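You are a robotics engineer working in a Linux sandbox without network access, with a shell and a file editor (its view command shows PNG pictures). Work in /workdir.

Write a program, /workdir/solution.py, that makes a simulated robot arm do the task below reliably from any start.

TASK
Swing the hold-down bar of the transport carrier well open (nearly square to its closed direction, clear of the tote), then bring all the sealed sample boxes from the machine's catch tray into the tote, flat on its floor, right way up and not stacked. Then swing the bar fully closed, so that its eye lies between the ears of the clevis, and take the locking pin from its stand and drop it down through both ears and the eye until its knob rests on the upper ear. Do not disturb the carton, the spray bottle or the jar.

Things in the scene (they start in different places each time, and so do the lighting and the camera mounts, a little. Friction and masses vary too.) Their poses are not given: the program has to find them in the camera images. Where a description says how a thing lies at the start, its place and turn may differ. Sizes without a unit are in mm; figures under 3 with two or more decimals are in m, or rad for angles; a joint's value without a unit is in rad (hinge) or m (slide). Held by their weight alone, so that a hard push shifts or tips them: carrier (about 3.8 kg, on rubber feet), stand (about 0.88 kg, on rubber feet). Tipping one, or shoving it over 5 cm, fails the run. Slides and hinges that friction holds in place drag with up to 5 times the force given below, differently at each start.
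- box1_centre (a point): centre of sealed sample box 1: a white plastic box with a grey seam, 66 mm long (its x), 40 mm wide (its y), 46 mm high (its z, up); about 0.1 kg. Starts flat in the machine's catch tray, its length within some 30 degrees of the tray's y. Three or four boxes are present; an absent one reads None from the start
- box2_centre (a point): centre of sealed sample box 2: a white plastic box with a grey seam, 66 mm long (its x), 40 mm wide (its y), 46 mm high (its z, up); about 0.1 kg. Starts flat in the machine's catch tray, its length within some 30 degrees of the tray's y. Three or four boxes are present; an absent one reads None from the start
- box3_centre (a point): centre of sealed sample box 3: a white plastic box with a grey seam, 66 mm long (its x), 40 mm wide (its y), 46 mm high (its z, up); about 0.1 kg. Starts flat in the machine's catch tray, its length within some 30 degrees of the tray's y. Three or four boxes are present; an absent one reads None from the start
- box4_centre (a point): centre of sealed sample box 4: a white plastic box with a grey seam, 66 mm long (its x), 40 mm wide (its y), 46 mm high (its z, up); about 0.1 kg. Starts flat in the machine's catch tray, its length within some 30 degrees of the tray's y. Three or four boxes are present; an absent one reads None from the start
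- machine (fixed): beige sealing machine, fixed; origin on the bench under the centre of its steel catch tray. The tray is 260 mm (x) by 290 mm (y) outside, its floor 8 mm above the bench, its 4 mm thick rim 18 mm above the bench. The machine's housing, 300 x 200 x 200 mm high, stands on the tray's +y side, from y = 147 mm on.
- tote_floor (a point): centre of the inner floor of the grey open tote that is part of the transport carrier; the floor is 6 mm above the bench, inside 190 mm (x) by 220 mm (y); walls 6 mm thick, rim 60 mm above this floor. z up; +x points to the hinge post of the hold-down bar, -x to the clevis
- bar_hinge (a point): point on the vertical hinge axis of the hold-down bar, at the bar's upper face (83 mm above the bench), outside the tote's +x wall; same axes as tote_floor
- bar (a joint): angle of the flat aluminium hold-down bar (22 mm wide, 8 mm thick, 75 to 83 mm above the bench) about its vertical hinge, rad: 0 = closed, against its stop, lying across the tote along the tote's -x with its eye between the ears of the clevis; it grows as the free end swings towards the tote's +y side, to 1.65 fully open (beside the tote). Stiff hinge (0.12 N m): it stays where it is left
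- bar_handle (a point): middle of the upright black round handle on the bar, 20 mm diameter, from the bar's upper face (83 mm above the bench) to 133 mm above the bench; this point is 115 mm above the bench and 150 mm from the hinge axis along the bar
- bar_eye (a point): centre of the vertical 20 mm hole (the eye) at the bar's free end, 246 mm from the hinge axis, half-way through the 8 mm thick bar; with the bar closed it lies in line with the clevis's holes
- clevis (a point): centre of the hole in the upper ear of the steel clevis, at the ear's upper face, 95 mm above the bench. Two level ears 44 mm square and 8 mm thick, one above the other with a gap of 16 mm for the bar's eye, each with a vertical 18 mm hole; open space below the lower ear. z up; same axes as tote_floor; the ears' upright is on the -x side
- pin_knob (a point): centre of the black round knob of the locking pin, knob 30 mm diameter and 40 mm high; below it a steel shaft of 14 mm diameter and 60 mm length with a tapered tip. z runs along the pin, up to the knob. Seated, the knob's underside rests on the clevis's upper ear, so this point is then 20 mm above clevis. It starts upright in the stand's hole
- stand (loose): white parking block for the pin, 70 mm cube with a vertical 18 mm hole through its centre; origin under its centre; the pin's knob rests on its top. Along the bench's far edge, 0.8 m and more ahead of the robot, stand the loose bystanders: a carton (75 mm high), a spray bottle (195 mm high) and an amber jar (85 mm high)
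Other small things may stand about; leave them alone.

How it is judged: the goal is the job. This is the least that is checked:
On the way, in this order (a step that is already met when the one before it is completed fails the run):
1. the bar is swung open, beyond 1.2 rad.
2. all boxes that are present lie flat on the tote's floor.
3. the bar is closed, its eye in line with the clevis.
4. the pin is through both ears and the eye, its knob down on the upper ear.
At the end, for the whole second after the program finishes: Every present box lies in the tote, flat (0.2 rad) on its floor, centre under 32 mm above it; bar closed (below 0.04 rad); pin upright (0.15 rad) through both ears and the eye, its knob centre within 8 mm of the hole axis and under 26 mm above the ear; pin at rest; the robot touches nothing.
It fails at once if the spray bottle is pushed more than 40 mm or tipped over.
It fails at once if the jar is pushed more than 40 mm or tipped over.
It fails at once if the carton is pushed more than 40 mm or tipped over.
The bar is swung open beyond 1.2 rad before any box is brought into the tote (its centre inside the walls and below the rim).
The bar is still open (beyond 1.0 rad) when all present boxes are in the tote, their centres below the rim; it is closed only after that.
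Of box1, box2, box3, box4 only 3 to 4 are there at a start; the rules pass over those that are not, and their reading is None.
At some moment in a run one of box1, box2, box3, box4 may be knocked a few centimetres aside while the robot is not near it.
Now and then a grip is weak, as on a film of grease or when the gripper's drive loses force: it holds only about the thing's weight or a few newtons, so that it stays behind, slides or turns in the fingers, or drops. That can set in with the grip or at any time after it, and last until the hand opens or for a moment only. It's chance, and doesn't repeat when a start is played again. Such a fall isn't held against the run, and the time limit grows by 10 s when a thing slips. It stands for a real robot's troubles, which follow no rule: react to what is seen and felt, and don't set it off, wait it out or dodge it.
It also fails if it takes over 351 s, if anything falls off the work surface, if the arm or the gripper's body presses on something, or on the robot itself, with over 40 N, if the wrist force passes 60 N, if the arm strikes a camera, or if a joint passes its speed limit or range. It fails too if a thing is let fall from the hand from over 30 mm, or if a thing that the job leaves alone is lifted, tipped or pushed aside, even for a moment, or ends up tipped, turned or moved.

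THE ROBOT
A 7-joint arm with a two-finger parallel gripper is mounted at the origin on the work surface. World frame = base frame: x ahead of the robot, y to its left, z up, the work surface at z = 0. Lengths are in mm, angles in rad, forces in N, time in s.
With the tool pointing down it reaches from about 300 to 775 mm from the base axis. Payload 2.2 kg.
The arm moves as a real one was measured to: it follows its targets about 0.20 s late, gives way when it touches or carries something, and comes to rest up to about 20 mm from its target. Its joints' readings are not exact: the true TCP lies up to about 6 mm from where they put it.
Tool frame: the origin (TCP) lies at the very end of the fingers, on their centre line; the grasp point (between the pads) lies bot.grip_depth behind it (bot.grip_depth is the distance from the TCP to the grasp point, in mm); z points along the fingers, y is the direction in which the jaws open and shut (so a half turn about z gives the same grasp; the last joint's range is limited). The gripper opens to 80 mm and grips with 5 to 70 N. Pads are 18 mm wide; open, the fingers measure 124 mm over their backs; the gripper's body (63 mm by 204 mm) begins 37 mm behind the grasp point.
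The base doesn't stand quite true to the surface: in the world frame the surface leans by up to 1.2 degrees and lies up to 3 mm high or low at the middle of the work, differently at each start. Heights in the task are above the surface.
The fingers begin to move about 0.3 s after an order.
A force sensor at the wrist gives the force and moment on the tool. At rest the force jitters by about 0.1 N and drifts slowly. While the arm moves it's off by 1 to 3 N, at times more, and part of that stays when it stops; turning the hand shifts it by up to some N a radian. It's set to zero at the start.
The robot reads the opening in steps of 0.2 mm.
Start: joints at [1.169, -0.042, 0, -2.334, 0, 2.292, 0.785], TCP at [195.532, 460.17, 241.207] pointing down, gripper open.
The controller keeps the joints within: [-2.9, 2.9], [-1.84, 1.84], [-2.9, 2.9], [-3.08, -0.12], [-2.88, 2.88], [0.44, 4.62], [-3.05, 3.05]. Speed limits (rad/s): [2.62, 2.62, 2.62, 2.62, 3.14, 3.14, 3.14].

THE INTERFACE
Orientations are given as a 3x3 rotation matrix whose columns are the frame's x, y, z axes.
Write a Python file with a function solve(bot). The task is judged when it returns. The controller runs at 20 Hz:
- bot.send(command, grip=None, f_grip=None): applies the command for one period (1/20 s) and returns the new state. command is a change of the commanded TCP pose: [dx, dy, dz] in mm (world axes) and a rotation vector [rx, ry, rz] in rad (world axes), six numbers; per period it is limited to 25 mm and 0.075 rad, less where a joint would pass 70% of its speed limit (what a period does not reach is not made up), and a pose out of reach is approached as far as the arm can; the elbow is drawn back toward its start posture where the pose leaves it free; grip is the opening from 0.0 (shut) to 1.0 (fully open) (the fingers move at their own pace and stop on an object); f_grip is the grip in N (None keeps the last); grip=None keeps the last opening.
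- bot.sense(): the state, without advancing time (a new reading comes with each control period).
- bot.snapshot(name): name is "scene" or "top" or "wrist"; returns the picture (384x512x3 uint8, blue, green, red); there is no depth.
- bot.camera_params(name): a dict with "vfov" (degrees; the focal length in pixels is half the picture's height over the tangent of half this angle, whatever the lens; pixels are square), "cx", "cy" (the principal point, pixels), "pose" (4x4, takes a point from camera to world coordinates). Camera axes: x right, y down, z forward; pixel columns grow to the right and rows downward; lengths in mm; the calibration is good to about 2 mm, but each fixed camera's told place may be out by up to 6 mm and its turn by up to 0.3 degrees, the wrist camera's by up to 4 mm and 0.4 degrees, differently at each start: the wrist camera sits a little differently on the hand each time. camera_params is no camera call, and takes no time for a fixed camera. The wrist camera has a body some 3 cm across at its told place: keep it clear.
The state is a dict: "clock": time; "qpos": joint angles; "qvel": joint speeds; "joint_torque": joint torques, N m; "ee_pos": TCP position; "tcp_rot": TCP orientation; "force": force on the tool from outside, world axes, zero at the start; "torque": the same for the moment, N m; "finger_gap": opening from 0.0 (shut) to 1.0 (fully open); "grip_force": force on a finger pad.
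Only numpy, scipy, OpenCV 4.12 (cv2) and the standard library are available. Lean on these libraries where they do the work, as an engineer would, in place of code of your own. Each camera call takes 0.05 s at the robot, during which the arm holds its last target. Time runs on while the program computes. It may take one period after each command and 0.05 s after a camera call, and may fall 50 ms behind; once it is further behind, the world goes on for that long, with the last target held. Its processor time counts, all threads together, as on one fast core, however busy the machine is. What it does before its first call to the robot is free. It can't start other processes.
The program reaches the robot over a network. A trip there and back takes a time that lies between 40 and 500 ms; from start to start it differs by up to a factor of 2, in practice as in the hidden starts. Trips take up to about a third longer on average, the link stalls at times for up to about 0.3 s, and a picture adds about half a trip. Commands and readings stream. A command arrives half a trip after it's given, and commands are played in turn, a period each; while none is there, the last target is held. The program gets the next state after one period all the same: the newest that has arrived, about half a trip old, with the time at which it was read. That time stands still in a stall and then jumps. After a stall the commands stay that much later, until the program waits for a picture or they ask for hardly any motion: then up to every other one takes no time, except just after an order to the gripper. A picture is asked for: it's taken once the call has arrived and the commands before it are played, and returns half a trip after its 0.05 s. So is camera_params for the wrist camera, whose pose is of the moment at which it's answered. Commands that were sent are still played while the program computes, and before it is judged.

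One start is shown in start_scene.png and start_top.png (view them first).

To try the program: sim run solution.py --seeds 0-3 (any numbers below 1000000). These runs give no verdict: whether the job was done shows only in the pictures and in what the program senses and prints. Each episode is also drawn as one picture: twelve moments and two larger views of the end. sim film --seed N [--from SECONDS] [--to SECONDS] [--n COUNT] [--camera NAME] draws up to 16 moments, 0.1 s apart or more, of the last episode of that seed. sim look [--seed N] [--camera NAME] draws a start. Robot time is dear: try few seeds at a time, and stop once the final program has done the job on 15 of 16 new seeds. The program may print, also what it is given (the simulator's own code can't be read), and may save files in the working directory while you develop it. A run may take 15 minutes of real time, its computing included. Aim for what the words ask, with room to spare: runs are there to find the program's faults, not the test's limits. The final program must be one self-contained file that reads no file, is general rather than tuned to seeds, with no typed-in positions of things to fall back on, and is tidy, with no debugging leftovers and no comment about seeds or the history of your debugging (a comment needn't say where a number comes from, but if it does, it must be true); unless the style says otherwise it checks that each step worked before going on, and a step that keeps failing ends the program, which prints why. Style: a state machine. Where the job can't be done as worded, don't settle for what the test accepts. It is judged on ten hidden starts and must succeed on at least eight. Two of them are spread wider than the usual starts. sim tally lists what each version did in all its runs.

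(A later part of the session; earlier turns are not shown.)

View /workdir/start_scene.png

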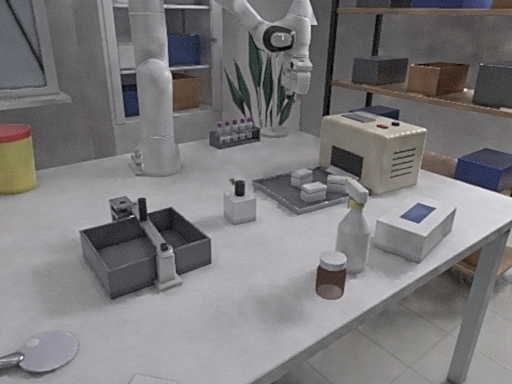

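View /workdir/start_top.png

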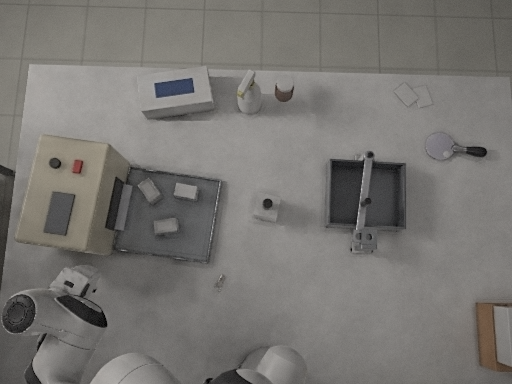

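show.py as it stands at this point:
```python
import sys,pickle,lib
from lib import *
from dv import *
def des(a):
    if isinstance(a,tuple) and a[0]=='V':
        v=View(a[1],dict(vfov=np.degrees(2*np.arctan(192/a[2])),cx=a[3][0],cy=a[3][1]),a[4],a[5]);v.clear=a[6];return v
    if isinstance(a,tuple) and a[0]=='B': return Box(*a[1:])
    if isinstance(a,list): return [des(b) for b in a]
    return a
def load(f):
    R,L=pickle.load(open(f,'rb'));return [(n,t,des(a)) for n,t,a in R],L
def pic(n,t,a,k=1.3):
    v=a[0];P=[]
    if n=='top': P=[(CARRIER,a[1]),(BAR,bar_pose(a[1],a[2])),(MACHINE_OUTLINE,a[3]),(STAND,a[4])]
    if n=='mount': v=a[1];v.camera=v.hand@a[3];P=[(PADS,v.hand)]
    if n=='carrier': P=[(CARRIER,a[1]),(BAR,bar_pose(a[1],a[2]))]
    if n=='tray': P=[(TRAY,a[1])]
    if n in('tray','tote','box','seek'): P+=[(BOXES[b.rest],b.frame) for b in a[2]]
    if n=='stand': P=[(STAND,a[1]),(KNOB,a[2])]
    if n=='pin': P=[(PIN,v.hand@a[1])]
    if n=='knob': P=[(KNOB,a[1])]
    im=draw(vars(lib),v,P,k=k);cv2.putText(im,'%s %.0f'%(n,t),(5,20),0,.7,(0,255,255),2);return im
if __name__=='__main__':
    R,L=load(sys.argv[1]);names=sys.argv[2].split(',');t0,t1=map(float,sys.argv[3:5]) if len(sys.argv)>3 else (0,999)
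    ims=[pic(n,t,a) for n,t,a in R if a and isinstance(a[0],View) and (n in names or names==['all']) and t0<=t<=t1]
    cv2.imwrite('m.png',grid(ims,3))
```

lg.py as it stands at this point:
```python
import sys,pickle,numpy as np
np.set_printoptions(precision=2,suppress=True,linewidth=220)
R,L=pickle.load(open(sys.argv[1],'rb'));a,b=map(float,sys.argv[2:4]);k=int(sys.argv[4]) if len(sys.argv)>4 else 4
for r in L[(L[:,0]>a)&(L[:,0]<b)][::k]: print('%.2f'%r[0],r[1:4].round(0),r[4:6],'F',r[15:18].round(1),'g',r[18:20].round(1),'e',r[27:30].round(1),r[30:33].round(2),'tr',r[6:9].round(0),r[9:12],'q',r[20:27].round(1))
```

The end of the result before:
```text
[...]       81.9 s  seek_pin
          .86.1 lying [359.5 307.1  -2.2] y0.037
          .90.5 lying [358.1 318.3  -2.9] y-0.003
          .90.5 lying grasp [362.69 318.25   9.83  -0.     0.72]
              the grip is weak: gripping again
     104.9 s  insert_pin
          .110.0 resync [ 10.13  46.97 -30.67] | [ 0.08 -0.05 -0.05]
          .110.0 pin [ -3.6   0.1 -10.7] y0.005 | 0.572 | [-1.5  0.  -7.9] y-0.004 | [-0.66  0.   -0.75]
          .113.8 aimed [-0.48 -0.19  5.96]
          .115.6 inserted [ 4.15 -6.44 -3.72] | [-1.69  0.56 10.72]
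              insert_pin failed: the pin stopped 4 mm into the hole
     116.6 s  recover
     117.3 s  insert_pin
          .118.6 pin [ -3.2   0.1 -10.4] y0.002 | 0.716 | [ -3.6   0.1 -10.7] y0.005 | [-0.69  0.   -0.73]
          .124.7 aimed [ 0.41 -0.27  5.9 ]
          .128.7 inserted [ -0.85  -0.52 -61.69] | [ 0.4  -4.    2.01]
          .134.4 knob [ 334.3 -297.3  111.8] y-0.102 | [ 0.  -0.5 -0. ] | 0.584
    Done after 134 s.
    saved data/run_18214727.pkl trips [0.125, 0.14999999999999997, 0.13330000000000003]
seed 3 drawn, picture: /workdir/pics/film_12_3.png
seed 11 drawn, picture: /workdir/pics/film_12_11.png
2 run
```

```bash
cd /workdir; python3 - <<'E'
from show import *
import show
def sel(f,*w):
    R,L=load('data/run_%s.pkl'%f);o=[]
    for n,t in w:
        r=min([r for r in R if r[0]==n],key=lambda r:abs(r[1]-t));im=pic(*r)
        if n=='lying' and r[2][1] is not None: im=draw(vars(lib),r[2][0],[(PIN,r[2][1]@PIN_LYING)],1.3,im=im)
        o.append(im)
    return o
cv2.imwrite('m.png',grid(sel('17976413',('tray',47),('tray',96),('box',104))+sel('18195140',('lying',53),('lying',75),('lying',85))+sel('18214727',('lying',74),('pin',110))+sel('17493127',('lifted',146)),3))
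E
python3 lg.py data/run_18214727.pkl 104 117 5 | cut -c1-190;python3 lg.py data/run_18214727.pkl 77 81 5 | cut -c1-190; python3 lg.py data/run_17976413.pkl 56 76 12 | cut -c1-190
```

View /workdir/m.png

```text
104.02 [363. 318.  55.] [-0.    0.72] F [-0.4 -0.  -1.2] g [29.1 40. ] e [-2.9 -1.3 15.9] [-0.01  0.02  0.01] tr [-1.  1. 10.] [ 0.03 -0.07 -0.05] q [ 1.9  0.9 -0.8 -2.6  0.5  3.5  1.7]
104.27 [363. 318.  65.] [-0.    0.72] F [-0.1 -0.3 -1. ] g [29.1 40. ] e [-2.8 -1.3 15.7] [-0.01  0.02  0.01] tr [-1.  1. 10.] [ 0.03 -0.07 -0.05] q [ 1.9  0.8 -0.8 -2.6  0.5  3.5  1.7]
104.52 [363. 318.  75.] [-0.    0.72] F [ 0.   0.5 -1. ] g [29.1 40. ] e [-2.8 -1.3 15.3] [-0.01  0.02  0.01] tr [-1.  1. 10.] [ 0.03 -0.07 -0.05] q [ 1.9  0.8 -0.8 -2.6  0.5  3.5  1.7]
104.77 [363. 318.  80.] [-0.    0.72] F [-0.1  0.6 -0.9] g [29.1 40. ] e [-2.7 -1.3 10. ] [-0.01  0.02  0.01] tr [-1.  1. 10.] [ 0.03 -0.07 -0.05] q [ 2.   0.8 -0.9 -2.6  0.5  3.5  1.7]
105.02 [363. 317.  80.] [-0.    0.72] F [-0.4  0.3 -0.8] g [29.1 40. ] e [-1.9 -2.5  2.6] [-0.01  0.02  0.01] tr [-1.  1.  9.] [ 0.02 -0.06 -0.04] q [ 2.   0.8 -0.9 -2.7  0.5  3.4  1.7]
105.27 [362. 291.  86.] [0.06 0.65] F [ 0.3  0.3 -1. ] g [29.1 40. ] e [ -1.3 -28.2   7.8] [-0.01  0.08  0.07] tr [-1.  1.  7.] [ 0.02 -0.05 -0.03] q [ 2.   0.8 -0.9 -2.7  0.5  3.4  1.7]
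105.52 [360. 251.  94.] [0.16 0.56] F [-0.7  1.5 -1.7] g [29.1 40. ] e [ -1.7 -52.1  19.1] [0.02 0.13 0.12] tr [-1.  1.  5.] [ 0.01 -0.04 -0.02] q [ 2.   0.7 -0.9 -2.7  0.4  3.5  1.6]
105.77 [358. 212. 102.] [0.26 0.47] F [ 0.  -0.4 -1.6] g [29.1 40. ] e [-10.5 -46.9  24.1] [0.04 0.13 0.13] tr [-0.  1.  4.] [ 0.01 -0.03 -0.02] q [ 1.8  0.5 -0.9 -2.8  0.2  3.5  1.5]
106.02 [357. 172. 111.] [0.35 0.38] F [-0.5  0.2 -1. ] g [29.1 40. ] e [-12.7 -44.7  22.1] [0.03 0.12 0.12] tr [-0.  0.  3.] [ 0.01 -0.02 -0.01] q [ 1.6  0.4 -0.9 -2.9  0.   3.5  1.3]
106.27 [355. 132. 119.] [0.45 0.28] F [ 0.4 -0.8 -0.5] g [29.1 40. ] e [-16.8 -41.6  15.4] [0.02 0.12 0.13] tr [-0.  0.  2.] [ 0.01 -0.02 -0.01] q [ 1.6  0.2 -1.1 -2.9 -0.1  3.4  1. ]
106.52 [354.  93. 128.] [0.55 0.19] F [-0.2  0.6 -0.6] g [29.1 40. ] e [-14.  -60.2  16.6] [-0.03  0.14  0.17] tr [-0.  0.  2.] [ 0.   -0.01 -0.01] q [ 1.7  0.  -1.2 -2.9  0.4  3.3  0.5]
106.77 [352.  53. 136.] [0.64 0.1 ] F [-0.4 -0.8 -0.8] g [29.1 40. ] e [ -7.  -74.6  34. ] [-0.07  0.14  0.2 ] tr [-0.  0.  1.] [ 0.   -0.01 -0.01] q [ 1.9  0.  -1.4 -2.9  0.7  3.1  0.1]
107.02 [350.  14. 144.] [0.74 0.  ] F [-0.4  0.5 -1.6] g [29.1 40. ] e [ -0.3 -89.1  47.1] [-0.12  0.11  0.21] tr [-0.  0.  1.] [ 0.   -0.01 -0.01] q [ 2.1  0.1 -1.7 -2.9  0.9  2.9 -0.1]
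107.27 [349. -24. 152.] [ 0.83 -0.08] F [-0.   0.5 -1.2] g [29.1 40. ] e [ -6.  -93.9  43.7] [-0.13  0.13  0.2 ] tr [-0.  0.  1.] [ 0.   -0.01 -0.  ] q [ 2.2  0.3 -1.8 -2.8  0.8  2.8 -0.3]
107.52 [347. -61. 160.] [ 0.92 -0.17] F [-0.8 -0.1 -0.9] g [29.1 40. ] e [ -7.6 -95.5  41.9] [-0.13  0.13  0.19] tr [-0.  0.  1.] [ 0. -0. -0.] q [ 2.1  0.4 -1.8 -2.8  0.7  2.6 -0.4]
107.77 [346. -99. 168.] [ 1.01 -0.26] F [ 0.2 -0.4 -1.7] g [29.1 40. ] e [ -8.2 -94.7  42.1] [-0.14  0.13  0.19] tr [-0.  0.  1.] [ 0. -0. -0.] q [ 2.   0.4 -1.8 -2.8  0.6  2.6 -0.4]
108.02 [ 344. -136.  176.] [ 1.11 -0.35] F [ 0.3 -0.1 -1.5] g [29.1 40. ] e [ -9.  -93.8  41.5] [-0.15  0.13  0.19] tr [-0.  0.  0.] [ 0. -0. -0.] q [ 1.9  0.5 -1.8 -2.8  0.5  2.5 -0.5]
108.27 [ 343. -174.  184.] [ 1.2  -0.44] F [-0.8  0.1 -0.2] g [29.1 40. ] e [ -9.3 -93.7  41.2] [-0.16  0.12  0.18] tr [-0.  0.  0.] [ 0. -0. -0.] q [ 1.8  0.5 -1.8 -2.8  0.4  2.5 -0.6]
108.52 [ 341. -211.  192.] [ 1.29 -0.53] F [ 0.6  0.2 -1.3] g [29.1 40. ] e [ -7.8 -95.6  41.3] [-0.18  0.1   0.19] tr [-0.  0.  0.] [ 0. -0. -0.] q [ 1.8  0.5 -1.8 -2.8  0.3  2.5 -0.7]
108.77 [ 340. -249.  200.] [ 1.38 -0.62] F [ 0.3 -0.6 -0.9] g [29.1 40. ] e [ -9.3 -96.4  40.8] [-0.19  0.09  0.18] tr [-0.  0.  0.] [ 0. -0. -0.] q [ 1.7  0.6 -1.8 -2.8  0.3  2.6 -0.8]
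109.02 [ 339. -281.  207.] [ 1.46 -0.69] F [ 0.7  0.1 -1.1] g [29.1 40. ] e [-12.6 -90.9  38.4] [-0.19  0.09  0.16] tr [-0.  0.  0.] [ 0. -0. -0.] q [ 1.6  0.6 -1.8 -2.8  0.2  2.7 -0.9]
109.27 [ 338. -285.  208.] [ 1.47 -0.7 ] F [-0.1 -0.7 -1.4] g [29.1 40. ] e [-11.3 -59.7  32.5] [-0.12  0.07  0.09] tr [-0.  0.  0.] [ 0. -0. -0.] q [ 1.5  0.6 -1.7 -2.8  0.1  2.8 -1. ]
109.52 [ 338. -285.  208.] [ 1.47 -0.7 ] F [-0.3 -1.  -1. ] g [29.1 40. ] e [ -9.3 -46.3  30.8] [-0.09  0.06  0.06] tr [-0.  0.  0.] [ 0. -0. -0.] q [ 1.4  0.6 -1.7 -2.8  0.1  2.8 -1. ]
110.37 [ 338. -285.  208.] [ 1.47 -0.7 ] F [-0.6 -0.3 -0.9] g [29.1 40. ] e [-14.2 -52.4  29.6] [-0.08  0.05  0.05] tr [0. 0. 0.] [0. 0. 0.] q [ 1.4  0.7 -1.7 -2.8  0.1  2.8 -1. ]
110.62 [ 339. -288.  202.] [ 1.47 -0.71] F [ 0.   2.8 -3.5] g [29.1 40. ] e [-13.4 -51.6  21.6] [-0.08  0.05  0.03] tr [0. 0. 0.] [0. 0. 0.] q [ 1.4  0.7 -1.7 -2.8  0.1  2.8 -1. ]
110.87 [ 339. -294.  193.] [ 1.47 -0.72] F [-0.9 -1.4 -0.3] g [29.1 40. ] e [  2.1 -11.   -6. ] [-0.02  0.02  0.01] tr [0. 0. 0.] [0. 0. 0.] q [ 1.3  0.7 -1.7 -2.8  0.1  2.9 -1.1]
111.12 [ 339. -294.  193.] [ 1.47 -0.72] F [-0.7 -0.7 -0.9] g [29.1 40. ] e [ 4.1 -1.9  0.5] [-0.01  0.01 -0.  ] tr [0. 0. 0.] [0. 0. 0.] q [ 1.3  0.7 -1.7 -2.8  0.1  2.9 -1.1]
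111.37 [ 339. -294.  193.] [ 1.47 -0.72] F [-0.2 -0.4 -0.9] g [29.1 40. ] e [ 4.2 -1.2  2.6] [-0.    0.   -0.01] tr [0. 0. 0.] [0. 0. 0.] q [ 1.2  0.7 -1.6 -2.8  0.1  2.9 -1.1]
111.62 [ 339. -294.  193.] [ 1.47 -0.72] F [-0.3 -0.2 -0.7] g [29.1 40. ] e [ 4.  -1.   2.3] [-0.   -0.   -0.01] tr [ 1. -0.  0.] [-0.  0. -0.] q [ 1.2  0.7 -1.6 -2.8  0.1  2.9 -1.1]
111.87 [ 339. -294.  193.] [ 1.47 -0.72] F [ 0.1 -0.4 -0.8] g [29.1 40. ] e [ 3.1 -0.8  2.4] [-0.   -0.   -0.01] tr [ 3. -1.  0.] [-0.   -0.   -0.01] q [ 1.2  0.7 -1.6 -2.8  0.1  2.9 -1.1]
112.12 [ 339. -294.  193.] [ 1.47 -0.72] F [-0.1 -0.2 -1.1] g [29.1 40. ] e [ 0.9 -0.   2.1] [ 0.    0.   -0.01] tr [ 4. -1.  0.] [-0.   -0.   -0.01] q [ 1.2  0.7 -1.6 -2.8  0.1  2.9 -1.1]
112.37 [ 339. -294.  190.] [ 1.47 -0.72] F [-0.4 -0.2 -0.9] g [29.1 40. ] e [-0.8  0.6 -1.4] [ 0.  0. -0.] tr [ 4. -1.  0.] [ 0.    0.   -0.01] q [ 1.2  0.7 -1.6 -2.8  0.1  2.9 -1.1]
112.62 [ 339. -294.  185.] [ 1.47 -0.72] F [-0.4 -0.3 -0.5] g [29.1 40. ] e [-1.2  0.4 -4.4] [ 0.  0. -0.] tr [ 4. -1.  0.] [ 0.    0.   -0.01] q [ 1.2  0.7 -1.6 -2.8  0.1  2.9 -1.1]
112.87 [ 339. -294.  180.] [ 1.47 -0.72] F [-0.3 -0.4 -0.6] g [29.1 40. ] e [ 0.2 -0.4 -4.7] [-0. -0.  0.] tr [ 3. -1.  0.] [ 0.    0.   -0.01] q [ 1.2  0.7 -1.6 -2.8  0.1  2.9 -1.1]
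113.12 [ 339. -294.  175.] [ 1.47 -0.72] F [-0.2 -0.3 -0.9] g [29.1 40. ] e [ 1.2 -0.8 -4.9] [-0.   -0.01  0.  ] tr [ 4. -1.  0.] [ 0.    0.   -0.01] q [ 1.2  0.7 -1.6 -2.8  0.1  2.9 -1.1]
113.37 [ 339. -294.  172.] [ 1.47 -0.72] F [-0.3  0.1 -0.9] g [29.1 40. ] e [ 1.2 -0.5 -2.7] [-0.   -0.01 -0.  ] tr [ 4. -1.  0.] [ 0.   -0.   -0.01] q [ 1.2  0.7 -1.6 -2.8  0.2  3.  -1.1]
113.62 [ 339. -294.  172.] [ 1.47 -0.72] F [-0.3  0.1 -1.1] g [29.1 40. ] e [0.8 0.2 0.7] [-0.   -0.01 -0.  ] tr [ 5. -1.  0.] [-0.   -0.01 -0.01] q [ 1.2  0.7 -1.5 -2.8  0.2  3.  -1.1]
113.87 [ 339. -294.  172.] [ 1.47 -0.72] F [-0.2 -0.3 -0.9] g [29.1 40. ] e [0.  0.7 1. ] [-0. -0. -0.] tr [ 5. -1.  0.] [-0.   -0.01 -0.02] q [ 1.2  0.7 -1.5 -2.8  0.2  3.  -1.1]
114.12 [ 339. -294.  170.] [ 1.47 -0.72] F [-0.2 -0.3 -1. ] g [29.1 40. ] e [-0.6  0.6 -0.9] [-0. -0. -0.] tr [ 5. -1.  0.] [-0.   -0.01 -0.02] q [ 1.2  0.7 -1.5 -2.8  0.2  3.  -1.1]
114.37 [ 339. -294.  166.] [ 1.47 -0.72] F [-0.3 -0.2 -0.7] g [29.1 40. ] e [-0.8  0.3 -3.7] [-0. -0. -0.] tr [ 5. -1.  0.] [-0.   -0.01 -0.02] q [ 1.2  0.7 -1.5 -2.8  0.2  3.  -1.1]
114.62 [ 339. -294.  163.] [ 1.47 -0.72] F [ 0.  -0.3 -0.7] g [29.1 40. ] e [-0.5  0.2 -4.2] [-0.   -0.   -0.01] tr [ 5. -1.  0.] [-0.   -0.01 -0.02] q [ 1.1  0.7 -1.5 -2.8  0.2  3.  -1.1]
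114.87 [ 339. -294.  159.] [ 1.47 -0.72] F [-0.1 -0.1 -0.6] g [29.1 40. ] e [-0.1  0.3 -4.4] [-0.   -0.   -0.01] tr [ 5. -1.  0.] [-0.   -0.01 -0.02] q [ 1.1  0.7 -1.5 -2.8  0.2  3.  -1.1]
115.12 [ 339. -294.  155.] [ 1.47 -0.72] F [-0.5  0.5  3.4] g [29.1 40. ] e [-1.1  2.  -7.4] [ 0.   -0.   -0.01] tr [ 5. -1.  0.] [-0.   -0.01 -0.02] q [ 1.1  0.7 -1.5 -2.8  0.2  3.  -1.1]
115.37 [ 339. -294.  148.] [ 1.47 -0.72] F [-0.9  0.1  6.7] g [29.1 40. ] e [ -2.5   4.8 -13.6] [ 0.01  0.   -0.01] tr [ 4. -0.  0.] [-0.   -0.01 -0.02] q [ 1.1  0.7 -1.5 -2.8  0.2  3.  -1.1
115.62 [ 339. -294.  161.] [ 1.47 -0.72] F [-1.9  0.6 12.1] g [29.1 40. ] e [-4.   8.2 -0.8] [ 0.02  0.01 -0.01] tr [4. 1. 0.] [ 0.   -0.01 -0.02] q [ 1.1  0.8 -1.5 -2.8  0.2  3.  -1.1]
115.87 [ 339. -294.  165.] [ 1.47 -0.72] F [-1.4 -1.2 -0.2] g [29.1 40. ] e [-3.8 10.7  4.8] [ 0.03  0.01 -0.01] tr [4. 1. 0.] [ 0.   -0.01 -0.02] q [ 1.1  0.8 -1.4 -2.8  0.2  3.  -1.1]
116.12 [ 339. -294.  180.] [ 1.47 -0.72] F [-0.5 -0.4 -0.9] g [29.1 40. ] e [-2.9  9.  18. ] [ 0.02  0.   -0.  ] tr [4. 1. 0.] [ 0.   -0.01 -0.02] q [ 1.1  0.8 -1.5 -2.8  0.2  3.  -1.1]
116.37 [ 339. -294.  193.] [ 1.47 -0.72] F [-0.5 -0.3 -0.8] g [29.1 40. ] e [-6.1  7.7 18.9] [0.03 0.01 0.01] tr [4. 1. 0.] [ 0.   -0.01 -0.02] q [ 1.1  0.8 -1.5 -2.8  0.2  3.  -1.1]
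116.62 [ 339. -294.  195.] [ 1.47 -0.72] F [ 0.1  0.1 -0.6] g [29.1 40. ] e [-7.4  6.9  6.7] [0.03 0.02 0.01] tr [4. 1. 0.] [ 0.   -0.01 -0.02] q [ 1.2  0.8 -1.6 -2.8  0.2  3.  -1.1]
116.87 [ 339. -294.  195.] [ 1.47 -0.72] F [-0.1  0.1 -0.9] g [29.1 40. ] e [-7.6  6.5  1.5] [0.03 0.02 0.01] tr [4. 1. 0.] [ 0.   -0.01 -0.02] q [ 1.2  0.8 -1.6 -2.8  0.2  2.9 -1.2]
77.03 [363. 315.  90.] [0.2 0.5] F [-0.7 -0.1  0.4] g [46.  0.] e [  1.1  12.1 -13.9] [ 0.07 -0.14 -0.17] tr [0. 0. 0.] [-0.  0.  0.] q [ 1.   0.2 -0.4 -2.6 -0.9  3.1  1.9]
77.28 [363. 317.  73.] [0.09 0.6 ] F [ 0.2 -0.8  0.3] g [46.  0.] e [  8.1  16.3 -17. ] [ 0.05 -0.19 -0.2 ] tr [0. 0. 0.] [-0.  0.  0.] q [ 1.4  0.3 -0.8 -2.6 -1.2  3.2  2.4]
77.53 [362. 319.  58.] [-0.01  0.7 ] F [ 0.1 -0.8  0.2] g [46.  0.] e [  8.1  12.8 -14.7] [ 0.02 -0.23 -0.17] tr [0. 0. 0.] [-0.  0.  0.] q [ 1.8  0.6 -1.1 -2.6 -1.1  3.4  2.6]
77.78 [362. 319.  55.] [-0.03  0.72] F [ 1.   0.1 -0.1] g [46.  0.] e [ 6.4  0.  -0.8] [ 0.02 -0.14 -0.1 ] tr [0. 0. 0.] [-0.  0.  0.] q [ 1.9  0.8 -1.1 -2.6 -0.8  3.4  2.6]
78.03 [362. 319.  55.] [-0.03  0.72] F [-0.8  0.3  2.5] g [46.   1.4] e [ 2.5 -1.7  4.3] [ 0.02 -0.07 -0.05] tr [0. 0. 0.] [-0.  0.  0.] q [ 2.   0.9 -1.1 -2.6 -0.6  3.4  2.6]
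78.28 [362. 319.  55.] [-0.03  0.72] F [-0.6  0.4  1.5] g [46.   0.7] e [-0.2 -0.6  4.2] [ 0.02 -0.06 -0.04] tr [0. 0. 0.] [-0.  0.  0.] q [ 2.   0.9 -1.1 -2.6 -0.5  3.4  2.5]
78.53 [362. 319.  55.] [-0.03  0.72] F [-1.1  0.4  2.9] g [46.   1.3] e [-1.8 -0.4  4.1] [ 0.02 -0.05 -0.04] tr [-0. -0.  0.] [ 0.01 -0.01 -0.01] q [ 2.   0.9 -1.1 -2.6 -0.5  3.4  2.4]
78.78 [362. 319.  55.] [-0.03  0.72] F [-0.7 -0.1  3. ] g [46.   1.4] e [-3.  -0.3  4.1] [ 0.02 -0.04 -0.03] tr [-1. -0.  0.] [ 0.01 -0.04 -0.03] q [ 2.   0.9 -1.1 -2.6 -0.4  3.4  2.4]
79.03 [362. 319.  55.] [-0.03  0.72] F [0.4 0.6 1.7] g [46.   0.6] e [-2.9 -0.2  4.4] [ 0.   -0.03 -0.02] tr [-3. -0.  0.] [ 0.02 -0.05 -0.04] q [ 2.   0.9 -1.1 -2.6 -0.3  3.4  2.3]
79.28 [362. 319.  55.] [-0.03  0.72] F [0.2 0.1 0.7] g [46.   0.4] e [-0.3  0.2  4.2] [-0.01 -0.02 -0.  ] tr [-4. -0.  0.] [ 0.02 -0.06 -0.05] q [ 2.   0.9 -1.  -2.6 -0.2  3.4  2.3]
79.53 [362. 319.  44.] [-0.03  0.72] F [0.4 0.1 1.6] g [46.   0.7] e [ 1.9  0.2 -5.7] [-0.01 -0.01  0.01] tr [-3. -0.  0.] [ 0.01 -0.07 -0.04] q [ 2.   0.9 -1.  -2.6 -0.1  3.4  2.2]
79.78 [362. 319.  29.] [-0.03  0.72] F [-1.5 -1.3 10.6] g [46.   5.2] e [  1.8  -0.  -20.2] [-0.01 -0.    0.01] tr [-2. -0.  0.] [ 0.01 -0.07 -0.04] q [ 2.   0.9 -1.  -2.6 -0.1  3.4  2.2]
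80.03 [361. 319.  50.] [-0.03  0.72] F [-3.2 -2.7 21.3] g [46.  10.3] e [-0.8 -0.9  0.7] [-0.03  0.01  0.01] tr [0. 0. 0.] [ 0.01 -0.07 -0.04] q [ 2.   0.9 -1.  -2.6 -0.   3.5  2.2]
80.28 [361. 319.  50.] [-0.03  0.72] F [-0.6  0.8  5.9] g [46.   2.8] e [-2.2 -1.  -0.4] [-0.02  0.02 -0.01] tr [0. 0. 0.] [ 0.01 -0.07 -0.04] q [ 2.   0.9 -1.  -2.6 -0.   3.5  2.1]
80.53 [361. 319.  50.] [-0.03  0.72] F [-1.4  1.1  6.7] g [46.   3.2] e [-2.4 -0.9 -0.6] [-0.01  0.02 -0.01] tr [0. 0. 0.] [ 0.01 -0.07 -0.04] q [ 2.   0.9 -1.  -2.6  0.   3.5  2.1]
80.78 [361. 319.  59.] [-0.03  0.72] F [-0.1  1.   5.6] g [46.   2.9] e [-2.4 -0.8  9.1] [-0.01  0.03 -0.01] tr [0. 0. 0.] [ 0.01 -0.05 -0.03] q [ 2.   0.9 -1.  -2.6  0.1  3.5  2.1]
56.02 [489. 262.  44.] [-1.26 -0.6 ] F [ 0.3 -0.3  0.1] g [58.1  0. ] e [  0.    0.4 -22.6] [-0.  0.  0.] tr [ 8.  3. -0.] [ 0.03 -0.02 -0.01] q [ 0.1  0.5  0.3 -2.2  0.8  2.5  1.7]
56.62 [489. 262.  36.] [-1.26 -0.6 ] F [ 0.  -0.1 -0.4] g [58.1  0. ] e [ 0.2 -0.2 -1.1] [-0. -0.  0.] tr [ 8.  3. -0.] [ 0.03 -0.02 -0.01] q [ 0.1  0.6  0.3 -2.1  0.8  2.5  1.6]
57.23 [489. 262.  36.] [-1.26 -0.6 ] F [ 0.  -0.1 -0. ] g [58.1  0. ] e [-2.2 -1.9 -2.2] [-0.01  0.    0.01] tr [ 7.  2. -1.] [ 0.02 -0.02 -0.  ] q [ 0.1  0.6  0.3 -2.1  0.8  2.5  1.6]
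57.83 [489. 262.  36.] [-1.26 -0.6 ] F [-0. -0.  0.] g [58.1  0. ] e [-2.1 -1.7 -0.7] [-0.01  0.    0.  ] tr [ 5.  0. -3.] [ 0.01 -0.02  0.  ] q [ 0.1  0.6  0.3 -2.1  0.8  2.5  1.6]
58.42 [489. 262.  36.] [-1.26 -0.6 ] F [ 0.3 -0.3  0.2] g [56.4  0. ] e [-1.9 -0.6  0.5] [-0.01  0.01 -0.01] tr [ 4. -0. -3.] [ 0.01 -0.02  0.  ] q [ 0.1  0.6  0.3 -2.1  0.8  2.5  1.6]
59.02 [489. 262.  40.] [-1.26 -0.6 ] F [-0.1 -0.3  0.1] g [39.5 35. ] e [-2.  -0.7  3.7] [-0.01  0.01 -0.01] tr [ 4. -0. -3.] [ 0.01 -0.02  0.  ] q [ 0.   0.6  0.3 -2.1  0.8  2.5  1.6]
59.62 [489. 262.  66.] [-1.26 -0.6 ] F [ 0.2  0.2 -1.4] g [39.5 34.9] e [-4.3 -1.5 25.4] [-0.01  0.01 -0.01] tr [ 4. -0. -3.] [ 0.01 -0.02  0.  ] q [ 0.   0.6  0.3 -2.1  0.8  2.5  1.7]
60.23 [487. 264.  68.] [-1.11 -0.44] F [-0.1 -0.3 -1. ] g [39.5 34.9] e [-9.4  0.  13. ] [-0.14 -0.03  0.13] tr [ 2. -0. -1.] [ 0.01 -0.01  0.  ] q [ 0.   0.5  0.4 -2.1  0.8  2.5  1.7]
60.83 [484. 267.  72.] [-0.87 -0.18] F [-0.5  0.1 -1.6] g [39.5 34.9] e [-4.9 -2.1 11.7] [-0.15 -0.1   0.15] tr [ 1. -0. -1.] [ 0. -0.  0.] q [ 0.2  0.5  0.3 -2.1  0.4  2.5  1.9]
61.42 [481. 269.  75.] [-0.62  0.08] F [-0.1  0.  -1.2] g [39.5 34.9] e [-4.9 -1.6 10.9] [-0.11 -0.15  0.15] tr [ 1. -0. -0.] [ 0. -0.  0.] q [ 0.4  0.5  0.1 -2.2  0.1  2.6  2. ]
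62.02 [478. 272.  79.] [-0.38  0.33] F [ 0.2  0.  -1.3] g [39.5 34.9] e [-5.9 -0.4 11.5] [-0.06 -0.16  0.15] tr [ 0. -0. -0.] [ 0. -0.  0.] q [ 0.6  0.4 -0.1 -2.2 -0.3  2.7  2.1]
62.62 [475. 274.  82.] [-0.13  0.59] F [ 0.5  0.7 -1.4] g [39.5 34.9] e [-5.2  2.4  7.4] [-0.01 -0.16  0.16] tr [ 0. -0. -0.] [ 0. -0.  0.] q [ 0.9  0.4 -0.4 -2.3 -0.8  2.9  2.4]
63.23 [472. 276.  85.] [0.06 0.8 ] F [-0.4 -1.  -0.6] g [39.5 34.9] e [13.7 17.  15.3] [-0.03 -0.23  0.18] tr [ 0. -0. -0.] [ 0. -0.  0.] q [ 1.5  0.7 -1.1 -2.4 -1.3  3.4  3. ]
63.83 [472. 276.  85.] [0.07 0.8 ] F [ 0.1 -0.3 -0.6] g [39.5 34.9] e [ 2.4  3.9 19.4] [ 0.02 -0.06  0.06] tr [ 0. -0. -0.] [ 0. -0.  0.] q [ 1.7  1.1 -1.2 -2.4 -0.7  3.6  2.6]
64.42 [472. 276.  85.] [0.07 0.8 ] F [ 0.2 -0.2 -0.7] g [39.5 34.9] e [ 2.   3.7 18. ] [ 0.01 -0.05  0.05] tr [ 2.  3. -0.] [ 0.01 -0.04  0.04] q [ 1.7  1.  -1.1 -2.5 -0.5  3.6  2.3]
65.03 [472. 276.  84.] [0.07 0.8 ] F [-0.1 -0.1 -0.8] g [39.5 34.9] e [ 1.2  0.8 19.1] [ 0.01 -0.01  0.01] tr [ 3.  6. -0.] [ 0.03 -0.07  0.07] q [ 1.7  1.  -1.  -2.5 -0.2  3.7  2.1]
65.62 [472. 276.  51.] [0.07 0.8 ] F [-0.2 -0.6 -1.2] g [39.5 34.9] e [ 3.3  2.5 -1.9] [-0.   -0.01 -0.  ] tr [ 4.  6. -0.] [ 0.03 -0.07  0.07] q [ 1.6  0.9 -0.9 -2.5 -0.   3.7  1.9]
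66.22 [472. 276.  39.] [0.07 0.8 ] F [-2.  -0.7 11.2] g [39.5 35. ] e [-1.2  0.3 -0.4] [-0.02  0.01 -0.01] tr [ 7.  8. -0.] [ 0.03 -0.07  0.07] q [ 1.5  0.9 -0.8 -2.5  0.1  3.7  1.7]
66.83 [472. 276.  46.] [0.07 0.8 ] F [ 0.3  0.  -0.1] g [50.5  0. ] e [ 1.8  0.4 24.4] [-0.02 -0.01 -0.01] tr [ 7.  8. -0.] [ 0.03 -0.07  0.07] q [ 1.4  0.9 -0.7 -2.5  0.2  3.8  1.6]
67.42 [472. 276.  94.] [0.07 0.8 ] F [ 1.2 -0.4  0.5] g [50.5  0. ] e [-8.  -5.8 43.8] [-0.02  0.02 -0.02] tr [ 6.  7. -0.] [ 0.03 -0.06  0.06] q [ 1.4  0.9 -0.7 -2.5  0.2  3.7  1.5]
68.03 [502. 289. 170.] [0.07 0.52] F [ 0.  -0.1 -1.6] g [66.2  0. ] e [19.7 12.2 87.8] [-0.01  0.22  0.01] tr [ 3.  4. -0.] [ 0.01 -0.03  0.03] q [ 1.4  0.7 -0.7 -2.5  0.3  3.6  1.4]
68.62 [539. 305. 266.] [0.07 0.16] F [-0.6  0.1 -0.5] g [80.1  0. ] e [27.5 11.7 83.7] [0.01 0.2  0.04] tr [ 2.  2. -0.] [ 0.01 -0.02  0.02] q [ 1.5  0.4 -0.9 -2.3  0.2  2.8  1.2]
69.22 [557. 312. 311.] [0.07 0.  ] F [-0.  -1.2  0.3] g [80.1  0. ] e [15.5 13.5 24.8] [0.03 0.01 0.04] tr [ 1.  1. -0.] [ 0.   -0.01  0.01] q [ 1.2  0.3 -0.7 -1.8  0.2  2.1  1.1]
70.43 [557. 312. 311.] [0.07 0.  ] F [-0.1 -0.2  0.3] g [80.1  0. ] e [ 3.6  3.7 20.2] [ 0.03 -0.05  0.02] tr [ 1.  1. -0.] [ 0.   -0.01  0.01] q [ 1.   0.4 -0.5 -1.7  0.2  2.   1.1]
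73.20 [557. 312. 311.] [0.07 0.  ] F [ 0.  -0.2  0.1] g [80.1  0. ] e [ 1.7  3.2 21.9] [ 0.03 -0.05  0.02] tr [ 1.  1. -0.] [ 0.   -0.01  0.01] q [ 0.9  0.3 -0.4 -1.7  0.1  2.   1.2]
73.80 [535. 336. 247.] [0.62 0.  ] F [ 1.2 -0.2  1.8] g [64.4  0. ] e [-14.3  21.1 -34.3] [ 0.06 -0.05  0.46] tr [ 1.  1. -0.] [ 0.   -0.01  0.01] q [ 0.8  0.3 -0.3 -1.7  0.1  2.   1.1]
74.40 [510. 362. 150.] [1.23 0.  ] F [ 1.1  0.  -0.8] g [58.1  0. ] e [ -5.6  15.  -42.8] [ 0.08 -0.01  0.34] tr [ 0.  0. -0.] [ 0. -0.  0.] q [ 0.7  0.4 -0.2 -1.9  0.   2.2  0.5]
75.00 [510. 362. 135.] [1.23 0.  ] F [ 0.3 -0.2 -0.3] g [58.1  0. ] e [ 7.2  6.8 16.8] [ 0.08 -0.    0.06] tr [ 0.  0. -0.] [ 0. -0.  0.] q [ 0.7  0.5 -0.1 -1.9 -0.   2.4  0.3]
```

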